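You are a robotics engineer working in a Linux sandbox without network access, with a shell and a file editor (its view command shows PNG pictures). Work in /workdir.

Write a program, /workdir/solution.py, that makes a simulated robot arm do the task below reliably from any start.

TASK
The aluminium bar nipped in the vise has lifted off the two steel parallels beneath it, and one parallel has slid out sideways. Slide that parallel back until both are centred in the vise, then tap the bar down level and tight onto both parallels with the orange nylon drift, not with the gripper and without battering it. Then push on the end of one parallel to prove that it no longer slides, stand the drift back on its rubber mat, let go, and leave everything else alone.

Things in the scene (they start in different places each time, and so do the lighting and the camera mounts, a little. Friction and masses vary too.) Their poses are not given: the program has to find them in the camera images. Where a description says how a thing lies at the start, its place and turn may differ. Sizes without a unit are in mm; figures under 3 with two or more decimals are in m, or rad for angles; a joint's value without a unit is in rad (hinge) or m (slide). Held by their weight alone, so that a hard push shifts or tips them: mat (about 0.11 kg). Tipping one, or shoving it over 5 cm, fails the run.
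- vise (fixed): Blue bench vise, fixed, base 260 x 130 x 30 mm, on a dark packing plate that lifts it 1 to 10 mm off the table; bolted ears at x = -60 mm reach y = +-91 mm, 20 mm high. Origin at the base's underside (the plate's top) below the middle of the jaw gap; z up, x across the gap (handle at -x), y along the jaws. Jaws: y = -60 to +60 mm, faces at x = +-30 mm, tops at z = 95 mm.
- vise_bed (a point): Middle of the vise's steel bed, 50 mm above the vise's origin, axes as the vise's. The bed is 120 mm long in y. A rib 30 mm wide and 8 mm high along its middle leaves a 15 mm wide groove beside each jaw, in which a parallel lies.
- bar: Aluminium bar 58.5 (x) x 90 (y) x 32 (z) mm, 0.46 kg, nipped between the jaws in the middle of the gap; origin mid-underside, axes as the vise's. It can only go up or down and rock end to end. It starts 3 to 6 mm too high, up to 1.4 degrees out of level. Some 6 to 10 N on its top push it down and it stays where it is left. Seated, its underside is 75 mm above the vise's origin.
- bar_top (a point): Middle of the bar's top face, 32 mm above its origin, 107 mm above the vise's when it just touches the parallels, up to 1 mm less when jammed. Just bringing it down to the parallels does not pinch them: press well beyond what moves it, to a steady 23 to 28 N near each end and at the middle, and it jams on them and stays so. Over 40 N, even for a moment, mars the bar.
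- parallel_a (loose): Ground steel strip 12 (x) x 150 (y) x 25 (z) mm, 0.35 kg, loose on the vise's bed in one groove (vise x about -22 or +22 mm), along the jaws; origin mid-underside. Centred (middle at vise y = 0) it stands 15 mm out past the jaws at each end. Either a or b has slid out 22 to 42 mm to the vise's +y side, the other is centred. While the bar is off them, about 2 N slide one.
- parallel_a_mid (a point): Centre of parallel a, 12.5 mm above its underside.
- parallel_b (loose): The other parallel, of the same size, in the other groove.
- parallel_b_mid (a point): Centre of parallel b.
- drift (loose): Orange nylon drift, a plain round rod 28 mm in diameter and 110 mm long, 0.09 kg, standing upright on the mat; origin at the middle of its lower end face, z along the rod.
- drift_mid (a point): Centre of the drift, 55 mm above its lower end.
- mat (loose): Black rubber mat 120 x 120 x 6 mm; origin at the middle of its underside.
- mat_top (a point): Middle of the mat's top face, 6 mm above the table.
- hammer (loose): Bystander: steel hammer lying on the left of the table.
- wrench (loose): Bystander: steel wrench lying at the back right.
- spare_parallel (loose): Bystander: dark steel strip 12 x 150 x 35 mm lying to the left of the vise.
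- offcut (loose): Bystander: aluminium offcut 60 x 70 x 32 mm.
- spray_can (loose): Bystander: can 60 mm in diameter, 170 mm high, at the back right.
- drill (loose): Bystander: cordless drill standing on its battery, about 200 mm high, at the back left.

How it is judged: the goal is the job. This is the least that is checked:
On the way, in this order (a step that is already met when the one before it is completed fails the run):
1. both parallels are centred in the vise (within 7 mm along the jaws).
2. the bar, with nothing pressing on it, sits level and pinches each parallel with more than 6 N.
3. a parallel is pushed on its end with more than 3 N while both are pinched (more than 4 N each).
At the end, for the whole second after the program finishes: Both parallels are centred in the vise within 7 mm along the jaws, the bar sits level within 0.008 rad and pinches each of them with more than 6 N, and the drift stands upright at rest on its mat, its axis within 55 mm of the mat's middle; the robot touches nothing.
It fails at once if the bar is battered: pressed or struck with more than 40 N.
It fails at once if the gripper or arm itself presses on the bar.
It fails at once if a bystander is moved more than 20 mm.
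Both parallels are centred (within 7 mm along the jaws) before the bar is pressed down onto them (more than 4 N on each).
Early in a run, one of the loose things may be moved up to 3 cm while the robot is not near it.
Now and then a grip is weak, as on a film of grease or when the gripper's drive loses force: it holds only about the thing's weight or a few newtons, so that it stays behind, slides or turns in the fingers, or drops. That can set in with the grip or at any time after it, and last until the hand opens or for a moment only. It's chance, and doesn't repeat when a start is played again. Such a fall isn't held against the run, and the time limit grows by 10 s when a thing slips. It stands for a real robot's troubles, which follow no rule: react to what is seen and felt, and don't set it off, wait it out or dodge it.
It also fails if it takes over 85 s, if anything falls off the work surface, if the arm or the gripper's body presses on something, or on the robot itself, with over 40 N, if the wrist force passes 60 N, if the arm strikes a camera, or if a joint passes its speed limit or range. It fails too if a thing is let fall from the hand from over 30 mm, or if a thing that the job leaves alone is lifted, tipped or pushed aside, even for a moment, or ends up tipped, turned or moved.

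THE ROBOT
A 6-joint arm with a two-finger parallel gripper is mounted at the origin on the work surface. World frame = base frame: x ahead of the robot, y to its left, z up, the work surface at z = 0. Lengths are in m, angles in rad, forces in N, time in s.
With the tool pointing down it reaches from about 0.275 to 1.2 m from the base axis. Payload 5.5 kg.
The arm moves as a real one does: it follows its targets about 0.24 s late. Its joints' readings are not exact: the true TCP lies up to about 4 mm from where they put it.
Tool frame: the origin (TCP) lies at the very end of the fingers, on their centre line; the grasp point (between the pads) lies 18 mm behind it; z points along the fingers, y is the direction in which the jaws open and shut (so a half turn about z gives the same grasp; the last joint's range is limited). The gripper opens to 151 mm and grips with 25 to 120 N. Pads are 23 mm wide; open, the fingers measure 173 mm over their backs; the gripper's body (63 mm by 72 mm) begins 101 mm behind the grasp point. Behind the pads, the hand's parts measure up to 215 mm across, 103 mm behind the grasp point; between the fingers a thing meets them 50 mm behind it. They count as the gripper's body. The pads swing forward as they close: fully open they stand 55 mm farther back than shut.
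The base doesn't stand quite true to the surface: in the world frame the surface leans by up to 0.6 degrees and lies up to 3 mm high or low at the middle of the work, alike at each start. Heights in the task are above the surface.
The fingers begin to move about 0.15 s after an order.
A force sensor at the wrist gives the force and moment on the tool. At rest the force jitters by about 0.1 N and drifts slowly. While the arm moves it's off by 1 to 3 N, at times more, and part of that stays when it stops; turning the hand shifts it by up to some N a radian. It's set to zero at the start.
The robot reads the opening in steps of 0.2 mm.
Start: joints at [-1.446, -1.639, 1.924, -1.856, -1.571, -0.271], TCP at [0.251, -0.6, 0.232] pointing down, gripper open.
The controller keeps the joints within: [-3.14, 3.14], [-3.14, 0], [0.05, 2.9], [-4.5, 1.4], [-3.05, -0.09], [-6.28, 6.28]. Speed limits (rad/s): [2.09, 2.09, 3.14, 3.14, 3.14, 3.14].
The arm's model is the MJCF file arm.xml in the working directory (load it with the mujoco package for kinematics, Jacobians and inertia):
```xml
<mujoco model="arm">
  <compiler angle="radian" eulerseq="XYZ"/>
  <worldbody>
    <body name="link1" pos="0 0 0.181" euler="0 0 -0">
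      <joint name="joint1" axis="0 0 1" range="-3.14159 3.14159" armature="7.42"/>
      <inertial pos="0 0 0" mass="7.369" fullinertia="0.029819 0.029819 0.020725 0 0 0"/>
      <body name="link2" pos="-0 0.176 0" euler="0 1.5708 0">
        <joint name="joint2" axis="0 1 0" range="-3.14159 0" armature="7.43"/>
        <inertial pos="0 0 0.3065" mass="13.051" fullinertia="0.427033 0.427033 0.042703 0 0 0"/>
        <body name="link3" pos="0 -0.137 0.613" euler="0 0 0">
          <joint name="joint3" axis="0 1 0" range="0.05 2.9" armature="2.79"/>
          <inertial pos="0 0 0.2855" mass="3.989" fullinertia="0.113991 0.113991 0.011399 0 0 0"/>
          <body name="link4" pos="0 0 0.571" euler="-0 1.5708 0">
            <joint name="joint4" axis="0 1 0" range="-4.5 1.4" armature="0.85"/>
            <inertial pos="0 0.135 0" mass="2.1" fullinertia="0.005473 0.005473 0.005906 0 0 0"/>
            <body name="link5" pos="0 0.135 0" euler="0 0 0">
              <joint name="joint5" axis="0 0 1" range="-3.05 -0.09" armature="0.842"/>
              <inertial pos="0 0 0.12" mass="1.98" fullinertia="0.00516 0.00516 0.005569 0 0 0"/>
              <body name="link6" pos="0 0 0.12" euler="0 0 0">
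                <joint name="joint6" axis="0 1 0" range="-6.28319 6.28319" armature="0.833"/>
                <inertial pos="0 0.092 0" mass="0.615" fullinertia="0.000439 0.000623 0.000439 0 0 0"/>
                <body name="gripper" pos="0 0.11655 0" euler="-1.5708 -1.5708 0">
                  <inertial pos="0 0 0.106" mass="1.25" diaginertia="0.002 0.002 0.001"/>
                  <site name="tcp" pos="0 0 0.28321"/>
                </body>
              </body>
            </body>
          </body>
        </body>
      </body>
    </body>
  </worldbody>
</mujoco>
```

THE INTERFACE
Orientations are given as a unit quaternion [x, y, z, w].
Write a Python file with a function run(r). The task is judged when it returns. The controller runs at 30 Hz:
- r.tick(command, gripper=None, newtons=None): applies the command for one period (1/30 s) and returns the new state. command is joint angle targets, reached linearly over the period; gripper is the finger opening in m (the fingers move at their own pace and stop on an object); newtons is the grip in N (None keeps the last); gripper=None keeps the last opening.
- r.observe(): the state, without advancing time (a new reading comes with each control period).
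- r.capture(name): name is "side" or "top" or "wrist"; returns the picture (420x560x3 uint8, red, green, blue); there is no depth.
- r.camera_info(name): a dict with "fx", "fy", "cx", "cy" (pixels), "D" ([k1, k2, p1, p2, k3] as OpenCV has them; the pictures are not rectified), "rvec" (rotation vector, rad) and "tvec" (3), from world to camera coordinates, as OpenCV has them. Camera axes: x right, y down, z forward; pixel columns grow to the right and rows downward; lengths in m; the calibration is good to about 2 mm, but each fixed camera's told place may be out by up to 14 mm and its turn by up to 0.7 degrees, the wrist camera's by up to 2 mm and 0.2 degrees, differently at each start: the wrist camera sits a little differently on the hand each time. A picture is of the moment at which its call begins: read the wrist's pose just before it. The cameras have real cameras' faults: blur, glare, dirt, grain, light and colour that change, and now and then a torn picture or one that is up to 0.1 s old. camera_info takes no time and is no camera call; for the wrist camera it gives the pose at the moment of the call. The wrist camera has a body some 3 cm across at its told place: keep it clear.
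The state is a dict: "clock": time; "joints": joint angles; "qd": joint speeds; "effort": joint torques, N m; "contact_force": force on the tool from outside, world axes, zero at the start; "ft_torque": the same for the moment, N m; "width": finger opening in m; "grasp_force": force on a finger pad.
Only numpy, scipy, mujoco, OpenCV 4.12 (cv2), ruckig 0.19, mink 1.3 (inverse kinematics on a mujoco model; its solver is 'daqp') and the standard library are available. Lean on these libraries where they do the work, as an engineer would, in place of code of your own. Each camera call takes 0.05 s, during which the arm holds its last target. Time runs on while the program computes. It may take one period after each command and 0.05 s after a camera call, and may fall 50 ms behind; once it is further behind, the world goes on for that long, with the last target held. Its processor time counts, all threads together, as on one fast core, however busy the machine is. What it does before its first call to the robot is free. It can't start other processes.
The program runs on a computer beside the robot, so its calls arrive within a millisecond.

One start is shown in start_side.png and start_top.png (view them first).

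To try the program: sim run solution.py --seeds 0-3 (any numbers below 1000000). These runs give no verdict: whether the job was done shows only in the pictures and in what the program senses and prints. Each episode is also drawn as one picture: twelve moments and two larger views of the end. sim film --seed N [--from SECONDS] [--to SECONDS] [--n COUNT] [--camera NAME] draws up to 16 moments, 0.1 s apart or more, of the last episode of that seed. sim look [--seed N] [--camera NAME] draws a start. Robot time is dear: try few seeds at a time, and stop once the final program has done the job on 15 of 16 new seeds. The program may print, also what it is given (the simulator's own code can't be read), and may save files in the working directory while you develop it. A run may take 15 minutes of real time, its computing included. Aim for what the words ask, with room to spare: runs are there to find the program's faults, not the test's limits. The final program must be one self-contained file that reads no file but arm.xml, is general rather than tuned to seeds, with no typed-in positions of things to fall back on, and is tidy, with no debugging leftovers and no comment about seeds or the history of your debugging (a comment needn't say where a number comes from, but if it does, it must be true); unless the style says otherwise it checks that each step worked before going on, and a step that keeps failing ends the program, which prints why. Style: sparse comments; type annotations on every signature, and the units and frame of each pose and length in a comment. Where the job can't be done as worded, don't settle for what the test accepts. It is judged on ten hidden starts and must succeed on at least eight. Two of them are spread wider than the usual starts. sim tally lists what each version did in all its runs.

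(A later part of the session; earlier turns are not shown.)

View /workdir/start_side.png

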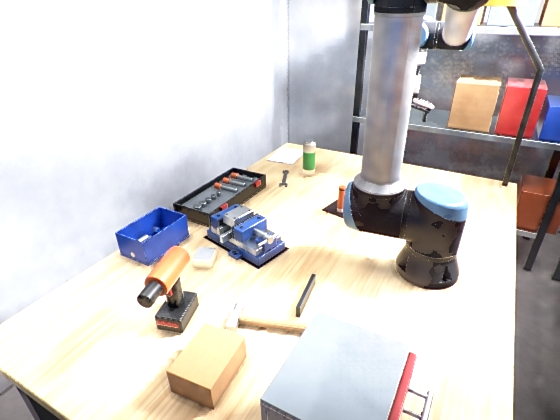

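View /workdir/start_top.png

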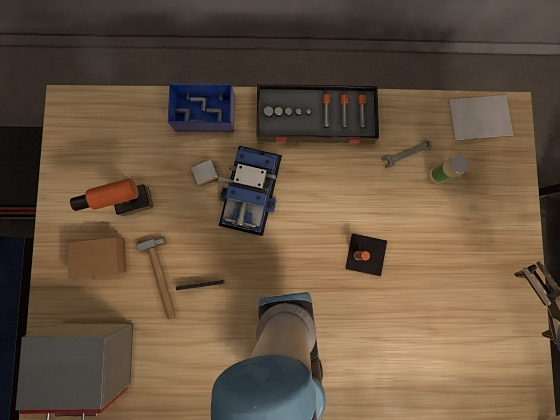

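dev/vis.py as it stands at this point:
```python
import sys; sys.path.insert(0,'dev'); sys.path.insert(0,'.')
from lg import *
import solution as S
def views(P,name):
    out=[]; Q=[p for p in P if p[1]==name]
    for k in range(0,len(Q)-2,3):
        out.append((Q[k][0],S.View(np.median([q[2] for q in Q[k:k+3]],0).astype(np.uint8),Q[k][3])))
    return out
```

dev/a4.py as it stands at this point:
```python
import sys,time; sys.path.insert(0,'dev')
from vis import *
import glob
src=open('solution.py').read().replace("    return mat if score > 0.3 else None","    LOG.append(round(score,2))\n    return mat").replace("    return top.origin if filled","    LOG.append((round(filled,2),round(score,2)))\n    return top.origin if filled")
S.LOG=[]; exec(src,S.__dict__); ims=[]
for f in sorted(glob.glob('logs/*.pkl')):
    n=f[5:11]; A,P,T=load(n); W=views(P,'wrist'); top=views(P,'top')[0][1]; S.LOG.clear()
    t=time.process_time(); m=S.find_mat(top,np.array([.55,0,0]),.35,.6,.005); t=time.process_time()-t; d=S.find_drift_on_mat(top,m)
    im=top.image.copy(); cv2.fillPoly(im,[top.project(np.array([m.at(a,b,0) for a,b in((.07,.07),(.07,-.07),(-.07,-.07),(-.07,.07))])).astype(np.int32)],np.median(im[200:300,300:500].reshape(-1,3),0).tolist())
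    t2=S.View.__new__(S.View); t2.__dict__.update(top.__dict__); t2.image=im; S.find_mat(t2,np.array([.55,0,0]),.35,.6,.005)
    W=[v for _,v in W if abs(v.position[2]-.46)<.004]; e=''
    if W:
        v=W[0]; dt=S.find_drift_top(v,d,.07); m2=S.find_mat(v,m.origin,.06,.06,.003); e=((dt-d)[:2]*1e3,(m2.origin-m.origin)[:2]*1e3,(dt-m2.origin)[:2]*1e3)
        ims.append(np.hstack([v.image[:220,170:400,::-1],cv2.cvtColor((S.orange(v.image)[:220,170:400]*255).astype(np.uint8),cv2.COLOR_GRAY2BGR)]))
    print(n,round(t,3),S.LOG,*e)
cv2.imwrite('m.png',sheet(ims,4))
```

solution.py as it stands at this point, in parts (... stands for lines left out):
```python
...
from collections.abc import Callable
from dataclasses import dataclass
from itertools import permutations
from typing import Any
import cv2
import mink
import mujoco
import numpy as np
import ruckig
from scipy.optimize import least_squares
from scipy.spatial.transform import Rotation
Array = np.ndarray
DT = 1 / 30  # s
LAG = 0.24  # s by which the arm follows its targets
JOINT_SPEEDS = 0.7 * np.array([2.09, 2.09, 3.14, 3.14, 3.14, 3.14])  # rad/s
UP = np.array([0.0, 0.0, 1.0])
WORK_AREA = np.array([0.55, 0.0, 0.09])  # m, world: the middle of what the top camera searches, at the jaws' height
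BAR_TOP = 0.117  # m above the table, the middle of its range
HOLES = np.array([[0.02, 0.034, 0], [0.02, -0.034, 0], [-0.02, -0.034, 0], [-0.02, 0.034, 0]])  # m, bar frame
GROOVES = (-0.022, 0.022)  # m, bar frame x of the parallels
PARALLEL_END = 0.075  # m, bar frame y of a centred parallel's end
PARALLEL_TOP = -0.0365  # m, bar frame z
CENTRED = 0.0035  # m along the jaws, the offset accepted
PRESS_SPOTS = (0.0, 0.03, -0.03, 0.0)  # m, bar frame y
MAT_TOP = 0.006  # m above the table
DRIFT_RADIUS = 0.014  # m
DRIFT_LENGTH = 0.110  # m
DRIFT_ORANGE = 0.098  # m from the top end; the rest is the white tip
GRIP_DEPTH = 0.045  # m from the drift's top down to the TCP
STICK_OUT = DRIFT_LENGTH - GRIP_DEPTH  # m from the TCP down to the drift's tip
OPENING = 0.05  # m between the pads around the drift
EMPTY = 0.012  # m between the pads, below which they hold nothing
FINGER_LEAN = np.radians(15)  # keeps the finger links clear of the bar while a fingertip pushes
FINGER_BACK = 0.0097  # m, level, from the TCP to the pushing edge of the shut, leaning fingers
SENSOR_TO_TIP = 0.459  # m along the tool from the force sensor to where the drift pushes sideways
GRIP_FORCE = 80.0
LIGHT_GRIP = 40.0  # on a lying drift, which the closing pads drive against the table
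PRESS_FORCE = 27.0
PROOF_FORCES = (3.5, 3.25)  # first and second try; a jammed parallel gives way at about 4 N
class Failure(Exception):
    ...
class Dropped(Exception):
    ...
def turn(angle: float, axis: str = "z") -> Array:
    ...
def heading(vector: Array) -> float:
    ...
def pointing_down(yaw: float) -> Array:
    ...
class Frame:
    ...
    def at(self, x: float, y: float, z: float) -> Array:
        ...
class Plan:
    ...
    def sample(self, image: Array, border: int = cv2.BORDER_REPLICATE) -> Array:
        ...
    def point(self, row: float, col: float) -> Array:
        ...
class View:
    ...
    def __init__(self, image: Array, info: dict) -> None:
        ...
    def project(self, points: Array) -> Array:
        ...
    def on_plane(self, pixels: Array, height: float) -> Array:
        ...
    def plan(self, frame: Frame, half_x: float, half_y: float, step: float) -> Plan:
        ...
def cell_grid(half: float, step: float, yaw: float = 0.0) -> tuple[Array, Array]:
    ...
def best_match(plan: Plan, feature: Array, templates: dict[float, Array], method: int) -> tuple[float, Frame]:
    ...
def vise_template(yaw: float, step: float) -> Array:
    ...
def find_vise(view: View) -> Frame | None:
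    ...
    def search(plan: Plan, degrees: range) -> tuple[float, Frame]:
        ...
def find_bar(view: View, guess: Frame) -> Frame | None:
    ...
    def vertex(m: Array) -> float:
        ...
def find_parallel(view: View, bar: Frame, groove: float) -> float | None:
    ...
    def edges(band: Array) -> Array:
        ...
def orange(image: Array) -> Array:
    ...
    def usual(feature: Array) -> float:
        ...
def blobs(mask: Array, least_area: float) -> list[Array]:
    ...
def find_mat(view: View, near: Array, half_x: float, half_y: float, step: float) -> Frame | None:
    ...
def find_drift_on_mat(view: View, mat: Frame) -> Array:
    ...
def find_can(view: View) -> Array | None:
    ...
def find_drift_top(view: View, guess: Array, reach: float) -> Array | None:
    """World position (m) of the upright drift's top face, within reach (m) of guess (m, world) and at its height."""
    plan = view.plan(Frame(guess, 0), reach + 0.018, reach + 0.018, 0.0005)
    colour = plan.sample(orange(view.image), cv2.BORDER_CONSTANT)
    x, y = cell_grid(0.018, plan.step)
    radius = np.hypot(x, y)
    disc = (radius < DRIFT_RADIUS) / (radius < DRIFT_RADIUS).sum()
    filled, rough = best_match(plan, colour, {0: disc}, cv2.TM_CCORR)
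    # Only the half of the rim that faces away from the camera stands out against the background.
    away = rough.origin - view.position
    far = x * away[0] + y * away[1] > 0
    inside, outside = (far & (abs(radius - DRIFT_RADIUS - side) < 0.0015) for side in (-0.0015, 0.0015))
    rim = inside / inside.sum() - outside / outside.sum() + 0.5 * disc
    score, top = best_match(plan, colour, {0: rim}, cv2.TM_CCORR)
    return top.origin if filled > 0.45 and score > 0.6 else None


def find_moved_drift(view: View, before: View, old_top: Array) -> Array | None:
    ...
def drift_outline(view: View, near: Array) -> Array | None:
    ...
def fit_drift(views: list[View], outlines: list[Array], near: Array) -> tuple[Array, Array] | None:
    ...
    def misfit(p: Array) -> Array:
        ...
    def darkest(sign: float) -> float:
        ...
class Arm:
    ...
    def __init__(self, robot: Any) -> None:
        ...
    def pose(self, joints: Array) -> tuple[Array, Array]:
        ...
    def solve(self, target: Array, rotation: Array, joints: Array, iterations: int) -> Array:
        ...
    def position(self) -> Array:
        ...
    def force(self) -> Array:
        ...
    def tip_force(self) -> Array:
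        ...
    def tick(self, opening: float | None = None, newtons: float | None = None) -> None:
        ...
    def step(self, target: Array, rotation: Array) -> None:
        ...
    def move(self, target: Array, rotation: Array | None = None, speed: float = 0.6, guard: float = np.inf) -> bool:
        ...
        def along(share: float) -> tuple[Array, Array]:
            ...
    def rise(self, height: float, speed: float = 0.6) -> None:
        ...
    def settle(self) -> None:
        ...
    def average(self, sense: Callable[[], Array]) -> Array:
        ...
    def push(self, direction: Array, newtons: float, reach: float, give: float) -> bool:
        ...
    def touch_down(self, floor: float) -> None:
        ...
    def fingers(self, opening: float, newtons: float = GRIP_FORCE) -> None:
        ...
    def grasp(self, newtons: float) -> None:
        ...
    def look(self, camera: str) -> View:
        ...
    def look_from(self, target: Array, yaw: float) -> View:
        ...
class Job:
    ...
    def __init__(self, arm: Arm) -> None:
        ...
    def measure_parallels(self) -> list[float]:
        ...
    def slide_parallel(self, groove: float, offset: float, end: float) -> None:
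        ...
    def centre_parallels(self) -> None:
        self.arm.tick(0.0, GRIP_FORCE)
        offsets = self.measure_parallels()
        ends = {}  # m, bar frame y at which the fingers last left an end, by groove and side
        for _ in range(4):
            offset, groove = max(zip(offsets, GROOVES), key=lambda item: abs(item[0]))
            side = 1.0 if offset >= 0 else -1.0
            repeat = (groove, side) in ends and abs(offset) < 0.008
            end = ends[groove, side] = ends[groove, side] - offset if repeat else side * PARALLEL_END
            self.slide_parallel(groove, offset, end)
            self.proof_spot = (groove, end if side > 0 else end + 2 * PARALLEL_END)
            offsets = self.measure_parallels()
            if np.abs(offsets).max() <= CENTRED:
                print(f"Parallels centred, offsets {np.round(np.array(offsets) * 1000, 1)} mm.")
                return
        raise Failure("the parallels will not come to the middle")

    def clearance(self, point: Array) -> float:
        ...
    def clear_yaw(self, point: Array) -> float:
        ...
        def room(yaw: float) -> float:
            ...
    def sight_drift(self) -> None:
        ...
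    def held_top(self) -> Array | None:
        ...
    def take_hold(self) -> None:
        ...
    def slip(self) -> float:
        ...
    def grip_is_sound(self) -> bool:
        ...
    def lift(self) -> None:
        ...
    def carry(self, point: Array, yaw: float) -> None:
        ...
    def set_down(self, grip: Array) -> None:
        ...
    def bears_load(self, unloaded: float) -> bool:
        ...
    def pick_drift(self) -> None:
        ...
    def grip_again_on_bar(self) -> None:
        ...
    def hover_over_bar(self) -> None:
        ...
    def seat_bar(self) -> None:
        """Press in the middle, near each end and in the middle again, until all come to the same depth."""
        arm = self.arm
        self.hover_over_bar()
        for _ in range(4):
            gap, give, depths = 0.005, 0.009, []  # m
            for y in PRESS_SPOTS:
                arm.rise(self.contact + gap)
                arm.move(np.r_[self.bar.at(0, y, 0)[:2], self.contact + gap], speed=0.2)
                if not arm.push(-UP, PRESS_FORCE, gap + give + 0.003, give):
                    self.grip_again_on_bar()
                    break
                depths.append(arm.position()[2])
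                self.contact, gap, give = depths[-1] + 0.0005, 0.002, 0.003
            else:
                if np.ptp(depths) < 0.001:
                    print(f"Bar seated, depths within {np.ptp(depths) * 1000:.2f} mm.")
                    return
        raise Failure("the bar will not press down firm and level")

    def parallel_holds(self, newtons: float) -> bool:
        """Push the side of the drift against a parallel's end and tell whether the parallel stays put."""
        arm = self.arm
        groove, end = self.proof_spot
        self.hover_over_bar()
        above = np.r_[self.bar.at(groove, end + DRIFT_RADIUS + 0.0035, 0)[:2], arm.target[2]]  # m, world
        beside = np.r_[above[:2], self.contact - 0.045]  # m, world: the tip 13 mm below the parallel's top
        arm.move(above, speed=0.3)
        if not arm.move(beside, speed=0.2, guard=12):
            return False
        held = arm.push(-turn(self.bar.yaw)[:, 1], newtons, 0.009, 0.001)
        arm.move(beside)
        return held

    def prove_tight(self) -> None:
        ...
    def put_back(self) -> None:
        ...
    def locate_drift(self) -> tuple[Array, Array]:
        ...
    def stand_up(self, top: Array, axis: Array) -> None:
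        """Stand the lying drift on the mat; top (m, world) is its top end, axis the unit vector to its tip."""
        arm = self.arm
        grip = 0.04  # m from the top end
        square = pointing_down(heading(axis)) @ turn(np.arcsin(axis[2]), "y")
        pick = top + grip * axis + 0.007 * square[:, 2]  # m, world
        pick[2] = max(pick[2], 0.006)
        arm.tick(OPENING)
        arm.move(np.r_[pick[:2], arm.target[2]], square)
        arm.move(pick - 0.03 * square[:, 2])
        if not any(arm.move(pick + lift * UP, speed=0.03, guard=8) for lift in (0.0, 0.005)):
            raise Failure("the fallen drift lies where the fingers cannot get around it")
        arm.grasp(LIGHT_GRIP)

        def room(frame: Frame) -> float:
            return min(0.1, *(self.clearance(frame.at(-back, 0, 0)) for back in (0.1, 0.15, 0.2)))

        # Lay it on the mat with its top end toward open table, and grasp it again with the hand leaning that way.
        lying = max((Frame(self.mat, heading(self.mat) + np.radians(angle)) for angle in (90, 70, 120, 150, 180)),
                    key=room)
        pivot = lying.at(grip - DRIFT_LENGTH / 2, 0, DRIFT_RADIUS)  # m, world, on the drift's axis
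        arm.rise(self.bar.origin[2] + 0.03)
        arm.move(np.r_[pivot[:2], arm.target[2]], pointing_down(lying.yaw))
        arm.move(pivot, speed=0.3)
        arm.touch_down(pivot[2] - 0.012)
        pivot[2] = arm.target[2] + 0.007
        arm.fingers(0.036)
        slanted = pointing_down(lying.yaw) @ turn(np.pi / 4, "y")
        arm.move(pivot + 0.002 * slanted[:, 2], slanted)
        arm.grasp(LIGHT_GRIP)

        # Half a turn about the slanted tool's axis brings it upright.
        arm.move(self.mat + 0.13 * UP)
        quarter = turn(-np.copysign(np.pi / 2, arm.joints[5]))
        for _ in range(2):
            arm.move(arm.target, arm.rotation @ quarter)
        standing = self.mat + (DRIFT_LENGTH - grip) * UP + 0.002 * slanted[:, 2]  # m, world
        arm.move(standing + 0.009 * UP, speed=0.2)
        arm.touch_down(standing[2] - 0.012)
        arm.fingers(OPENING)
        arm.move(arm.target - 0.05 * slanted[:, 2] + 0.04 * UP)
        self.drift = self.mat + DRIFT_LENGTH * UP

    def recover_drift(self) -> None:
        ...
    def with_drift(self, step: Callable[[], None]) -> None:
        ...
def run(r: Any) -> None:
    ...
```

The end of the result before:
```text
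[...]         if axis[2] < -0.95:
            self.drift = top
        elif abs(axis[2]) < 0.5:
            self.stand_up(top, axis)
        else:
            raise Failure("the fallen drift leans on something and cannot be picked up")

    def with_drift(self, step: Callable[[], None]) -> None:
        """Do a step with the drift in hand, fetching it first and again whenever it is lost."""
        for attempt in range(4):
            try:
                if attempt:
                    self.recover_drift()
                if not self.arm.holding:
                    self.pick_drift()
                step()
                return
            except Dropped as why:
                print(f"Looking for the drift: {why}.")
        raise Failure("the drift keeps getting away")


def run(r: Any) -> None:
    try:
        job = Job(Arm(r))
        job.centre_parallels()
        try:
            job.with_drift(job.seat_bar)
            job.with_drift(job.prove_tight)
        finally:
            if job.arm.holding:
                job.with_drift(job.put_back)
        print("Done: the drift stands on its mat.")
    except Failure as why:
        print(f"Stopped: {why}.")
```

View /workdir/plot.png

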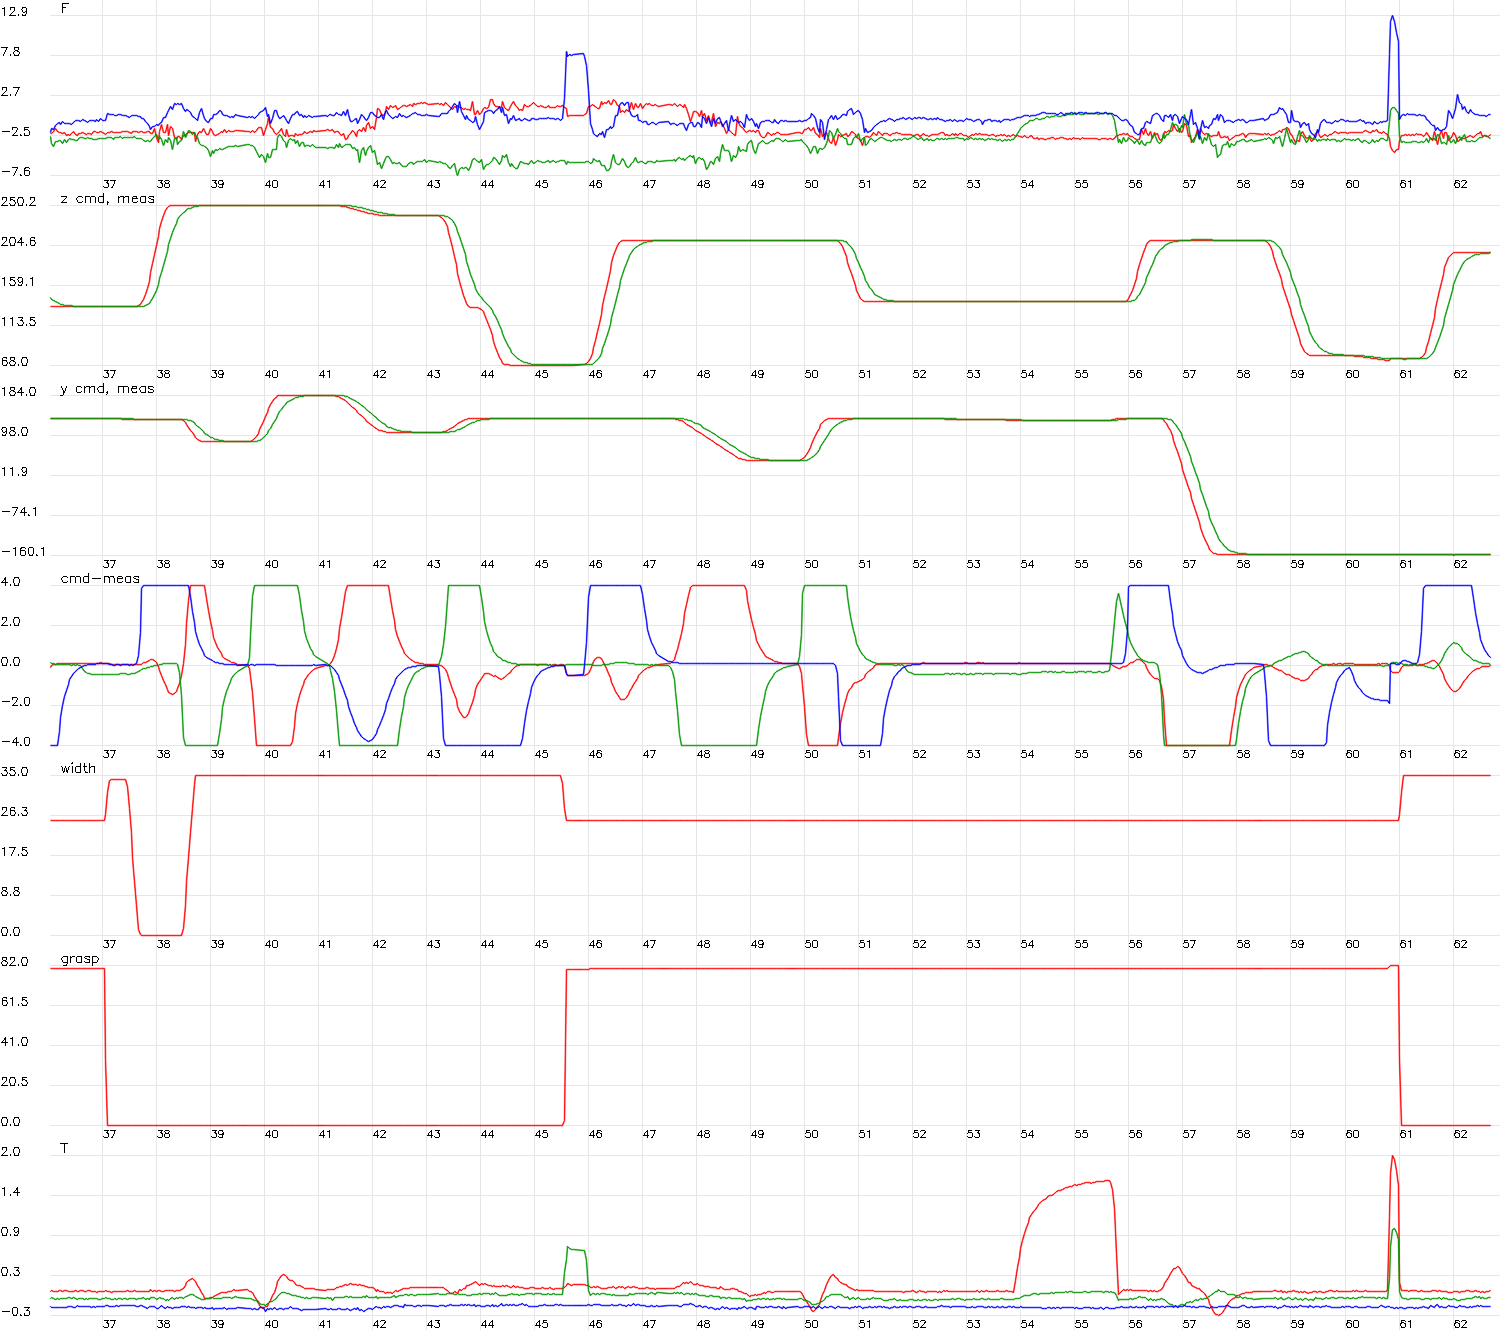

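```bash
cd /workdir; cat > dev/a5.py <<'E'
import sys; sys.path.insert(0,'dev')
from vis import *
import glob
src=open('solution.py').read().replace("    return top.origin if filled","    LOG.append((round(filled,2),round(score,2)))\n    return top.origin if filled")
S.LOG=[]; exec(src,S.__dict__)
for f in sorted(glob.glob('logs/*.pkl')):
    L,P,T=pickle.load(open(f,'rb')); ts=np.array([s['clock'] for _,_,s in L]); out=[]; S.LOG.clear()
    if len(ts)<900 or f[5:11] in('498618','309710','251047'): continue
    for t,v in views(P,'wrist'):
        s=L[np.searchsorted(ts,t-1e-6)][2]
        if .02<s['width']<.029:
            p=fk(s['joints']); R=d.site_xmat[0].reshape(3,3).copy(); top=S.find_drift_top(v,p+.045*S.UP,.022); out.append(None if top is None else tuple((R.T@(top-p)*1e3)[:2].round(1).tolist()))
    print(f[5:11],np.min(S.LOG,0),out)
E
python dev/a5.py
```

```text
130304 [0.92 1.27] [(2.4, -1.3), (2.4, -1.3), (2.4, -1.3), (2.4, -1.3), (1.9, -1.2), (3.4, -1.4), (3.4, -1.4)]
223206 [0.92 1.33] [(1.9, -0.7), (2.6, -0.6), (1.6, -0.3), (1.6, -0.3), (0.6, -0.4)]
271057 [0.92 1.18] [(1.5, -0.7), (1.5, -0.7), (1.4, -0.7), (1.4, -0.7), (1.4, -0.7)]
369398 [0.74 0.87] [(1.6, 0.1), (2.1, -0.1), (3.5, -0.5), (3.5, -0.5), (3.5, -0.5)]
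388645 [0.95 1.33] [(1.0, -1.0), (1.5, -1.0), (1.5, -1.0), (1.0, -0.5)]
443458 [0.94 1.32] [(1.3, -0.9), (0.4, -0.6), (0.3, -0.6), (0.3, -0.6), (0.3, -0.6), (0.3, -0.6)]
553940 [0.96 1.26] [(0.5, -0.5), (1.0, -0.5), (1.5, -0.5), (1.5, -0.5), (1.0, -0.5)]
554241 [0.94 1.2 ] [(1.5, 1.0), (1.5, 1.0), (1.5, 1.0), (1.5, 1.0)]
570114 [0.78 1.11] [(2.0, -0.1), (2.5, -0.2), (3.0, -0.2), (2.0, -0.2)]
573387 [0.94 1.27] [(1.0, 0.2), (2.1, -0.1), (1.9, 0.4), (3.7, -0.2), (4.1, -0.1), (3.6, -0.2)]
589343 [0.93 1.3 ] [(1.6, -0.9), (1.6, -0.9), (2.1, -0.9), (2.1, -0.9), (2.6, -0.8), (3.1, -0.8), (3.1, -1.3), (3.1, -1.3)]
592862 [0.95 1.28] [(1.8, -1.3)]
639917 [0.93 1.32] [(0.9, -0.6), (1.4, -0.7), (1.8, -1.4), (1.8, -1.4), (1.4, -0.8)]
690837 [0.97 1.34] [(1.4, -1.1), (1.9, -1.2), (1.9, -1.2), (1.9, -1.2)]
726616 [0.84 1.09] [(1.1, 0.9), (2.1, 0.8), (1.6, 0.9), (2.1, 0.8), (1.6, 0.8)]
756797 [0.92 1.28] [(2.0, -0.9), (3.0, -0.8), (3.0, -0.8), (2.6, -0.9)]
805855 [0.88 1.27] [(1.8, -1.4), (4.8, -1.6), (-0.2, -1.0), (-0.2, -1.0), (-0.2, -1.0)]
816715 [0.93 1.26] [(1.6, -0.3), (2.1, -0.8), (1.6, -0.8), (1.5, -0.4)]
```

```bash
cd /workdir; python - <<'E'
s=open('solution.py').read()
def rep(a,b,n=1):
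    global s
    assert s.count(a)==n,(s.count(a),a); s=s.replace(a,b)
rep('''            repeat = (groove, side) in ends and abs(offset) < 0.008
            end = ends[groove, side] = ends[groove, side] - offset if repeat else side * PARALLEL_END
''','''            near_miss = (groove, side) in ends and abs(offset) < 0.008
            end = ends[groove, side] - offset if near_miss else side * PARALLEL_END
            ends[groove, side] = end
''')
rep('''        beside = np.r_[above[:2], self.contact - 0.045]''','''        seated = min(self.contact, self.bar.origin[2] - 0.003 + STICK_OUT)  # m, world z: the TCP on the seated bar
        beside = np.r_[above[:2], seated - 0.045]''')
rep("# m, world z: the TCP on the seated bar","# m, world z of the TCP, tip on the bar")
rep("the tip 13 mm below the parallel's top","the tip halfway down the parallel")
rep("        grip = 0.04  # m from the top end\n","        grip = 0.04  # m along the drift from its top end\n")
rep("        offsets = self.measure_parallels()\n        ends","        offsets = self.measure_parallels()  # m, bar frame y\n        ends")
rep("gap, give, depths = 0.005, 0.009, []  # m","gap, give, depths = 0.005, 0.009, []  # m: start above the bar, sinking allowed, world z reached")
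open('solution.py','w').write(s)
E
awk 'length>120' solution.py; python - <<'E'
import ast
for n in ast.walk(ast.parse(open('/workdir/solution.py').read())):
    if isinstance(n,ast.FunctionDef) and (n.returns is None or any(a.annotation is None and a.arg!='self' for a in n.args.args)): print('unannotated',n.name)
E
sim run solution.py --seeds 2000-2015 | grep -v -e printed
```

```text
seed 2000: ran (68.72 s)
  peaks (forces smoothed over 0.04 s; joint_speed as a share of its limit): {'wrist_N': 26.67, 'joint_speed': 0.64}
    Parallels centred, offsets [ 0.5 -0.5] mm.
    The grip gave way: gripping again.
    The grip gave way: gripping again.
    Bar seated, depths within 0.11 mm.
    The grip gave way: gripping again.
    The parallel holds against 3.5 N.
    Done: the drift stands on its mat.
seed 2001: ran (47.83 s)
  peaks (forces smoothed over 0.04 s; joint_speed as a share of its limit): {'wrist_N': 26.31, 'joint_speed': 0.5}
    Parallels centred, offsets [ 2.  -1.5] mm.
    Bar seated, depths within 0.17 mm.
    The parallel holds against 3.5 N.
    Done: the drift stands on its mat.
seed 2002: ran (48.33 s)
  peaks (forces smoothed over 0.04 s; joint_speed as a share of its limit): {'wrist_N': 26.73, 'joint_speed': 0.65}
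    Parallels centred, offsets [1.  0.5] mm.
    Bar seated, depths within 0.15 mm.
    The parallel holds against 3.5 N.
    Done: the drift stands on its mat.
seed 2003: ran (48.03 s)
  peaks (forces smoothed over 0.04 s; joint_speed as a share of its limit): {'wrist_N': 26.72, 'joint_speed': 0.58}
    Parallels centred, offsets [ 2. -1.] mm.
    Bar seated, depths within 0.14 mm.
    The parallel holds against 3.5 N.
    Done: the drift stands on its mat.
seed 2004: ran (49.33 s)
  peaks (forces smoothed over 0.04 s; joint_speed as a share of its limit): {'wrist_N': 26.81, 'joint_speed': 0.58}
    Parallels centred, offsets [ 1.5 -1.5] mm.
    Bar seated, depths within 0.17 mm.
    The parallel holds against 3.5 N.
    Done: the drift stands on its mat.
seed 2005: ran (54.87 s)
  peaks (forces smoothed over 0.04 s; joint_speed as a share of its limit): {'wrist_N': 26.61, 'joint_speed': 0.59}
    Parallels centred, offsets [-1.  -2.5] mm.
    The grip gave way: gripping again.
    Bar seated, depths within 0.15 mm.
    The parallel holds against 3.5 N.
    Done: the drift stands on its mat.
seed 2006: ran (48.67 s)
  peaks (forces smoothed over 0.04 s; joint_speed as a share of its limit): {'wrist_N': 26.4, 'joint_speed': 0.57}
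    Parallels centred, offsets [2.5 2.5] mm.
    Bar seated, depths within 0.17 mm.
    The parallel holds against 3.5 N.
    Done: the drift stands on its mat.
seed 2007: stopped at 85.00 s: out of time (85.0 s)
  peaks (forces smoothed over 0.04 s; joint_speed as a share of its limit): {'wrist_N': 26.91, 'joint_speed': 0.65}
    Parallels centred, offsets [-1.5  1. ] mm.
    The grip is weak: gripping again.
    Bar seated, depths within 0.12 mm.
    The parallel holds against 3.5 N.
    Looking for the drift: the drift did not stay standing on the mat.
    The grip is weak: gripping again.
    The grip is weak: gripping again.
seed 2008: ran (49.47 s)
  peaks (forces smoothed over 0.04 s; joint_speed as a share of its limit): {'wrist_N': 27.04, 'joint_speed': 0.58}
    Parallels centred, offsets [ 1. -2.] mm.
    Bar seated, depths within 0.16 mm.
    The parallel holds against 3.5 N.
    Done: the drift stands on its mat.
seed 2009: ran (49.03 s)
  peaks (forces smoothed over 0.04 s; joint_speed as a share of its limit): {'wrist_N': 26.36, 'joint_speed': 0.54}
    Parallels centred, offsets [0.  0.5] mm.
    Bar seated, depths within 0.09 mm.
    The parallel holds against 3.5 N.
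    Done: the drift stands on its mat.
seed 2010: ran (47.67 s)
  peaks (forces smoothed over 0.04 s; joint_speed as a share of its limit): {'wrist_N': 26.48, 'joint_speed': 0.57}
    Parallels centred, offsets [ 1.  -1.5] mm.
    Bar seated, depths within 0.14 mm.
    The parallel holds against 3.5 N.
    Done: the drift stands on its mat.
seed 2011: ran (49.7 s)
  peaks (forces smoothed over 0.04 s; joint_speed as a share of its limit): {'wrist_N': 27.22, 'joint_speed': 0.55}
    Parallels centred, offsets [ 0.  -1.5] mm.
    Bar seated, depths within 0.08 mm.
    The parallel holds against 3.5 N.
    Done: the drift stands on its mat.
seed 2012: ran (48.77 s)
  peaks (forces smoothed over 0.04 s; joint_speed as a share of its limit): {'wrist_N': 26.38, 'joint_speed': 0.48}
    Parallels centred, offsets [ 1. -2.] mm.
    Bar seated, depths within 0.16 mm.
    The parallel holds against 3.5 N.
    Done: the drift stands on its mat.
seed 2013: ran (48.67 s)
  peaks (forces smoothed over 0.04 s; joint_speed as a share of its limit): {'wrist_N': 27.01, 'joint_speed': 0.47}
    Parallels centred, offsets [0. 1.] mm.
    Bar seated, depths within 0.09 mm.
    The parallel holds against 3.5 N.
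    Done: the drift stands on its mat.
seed 2014: ran (50.93 s)
  peaks (forces smoothed over 0.04 s; joint_speed as a share of its limit): {'wrist_N': 26.61, 'joint_speed': 0.63}
    Parallels centred, offsets [0. 0.] mm.
    Bar seated, depths within 0.12 mm.
    The parallel holds against 3.5 N.
    Done: the drift stands on its mat.
seed 2015: ran (51.13 s)
  peaks (forces smoothed over 0.04 s; joint_speed as a share of its limit): {'wrist_N': 26.8, 'joint_speed': 0.6}
    Parallels centred, offsets [ 2.  -1.5] mm.
    Bar seated, depths within 0.14 mm.
    The parallel holds against 3.5 N.
    Done: the drift stands on its mat.
seed 2000 drawn, picture: /workdir/pics/film_77_2000.png
seed 2001 drawn, picture: /workdir/pics/film_77_2001.png
seed 2002 drawn, picture: /workdir/pics/film_77_2002.png
seed 2003 drawn, picture: /workdir/pics/film_77_2003.png
seed 2004 drawn, picture: /workdir/pics/film_77_2004.png
seed 2005 drawn, picture: /workdir/pics/film_77_2005.png
seed 2006 drawn, picture: /workdir/pics/film_77_2006.png
seed 2007 drawn, picture: /workdir/pics/film_77_2007.png
seed 2008 drawn, picture: /workdir/pics/film_77_2008.png
seed 2009 drawn, picture: /workdir/pics/film_77_2009.png
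seed 2010 drawn, picture: /workdir/pics/film_77_2010.png
seed 2011 drawn, picture: /workdir/pics/film_77_2011.png
seed 2012 drawn, picture: /workdir/pics/film_77_2012.png
seed 2013 drawn, picture: /workdir/pics/film_77_2013.png
seed 2014 drawn, picture: /workdir/pics/film_77_2014.png
seed 2015 drawn, picture: /workdir/pics/film_77_2015.png
16 run
```

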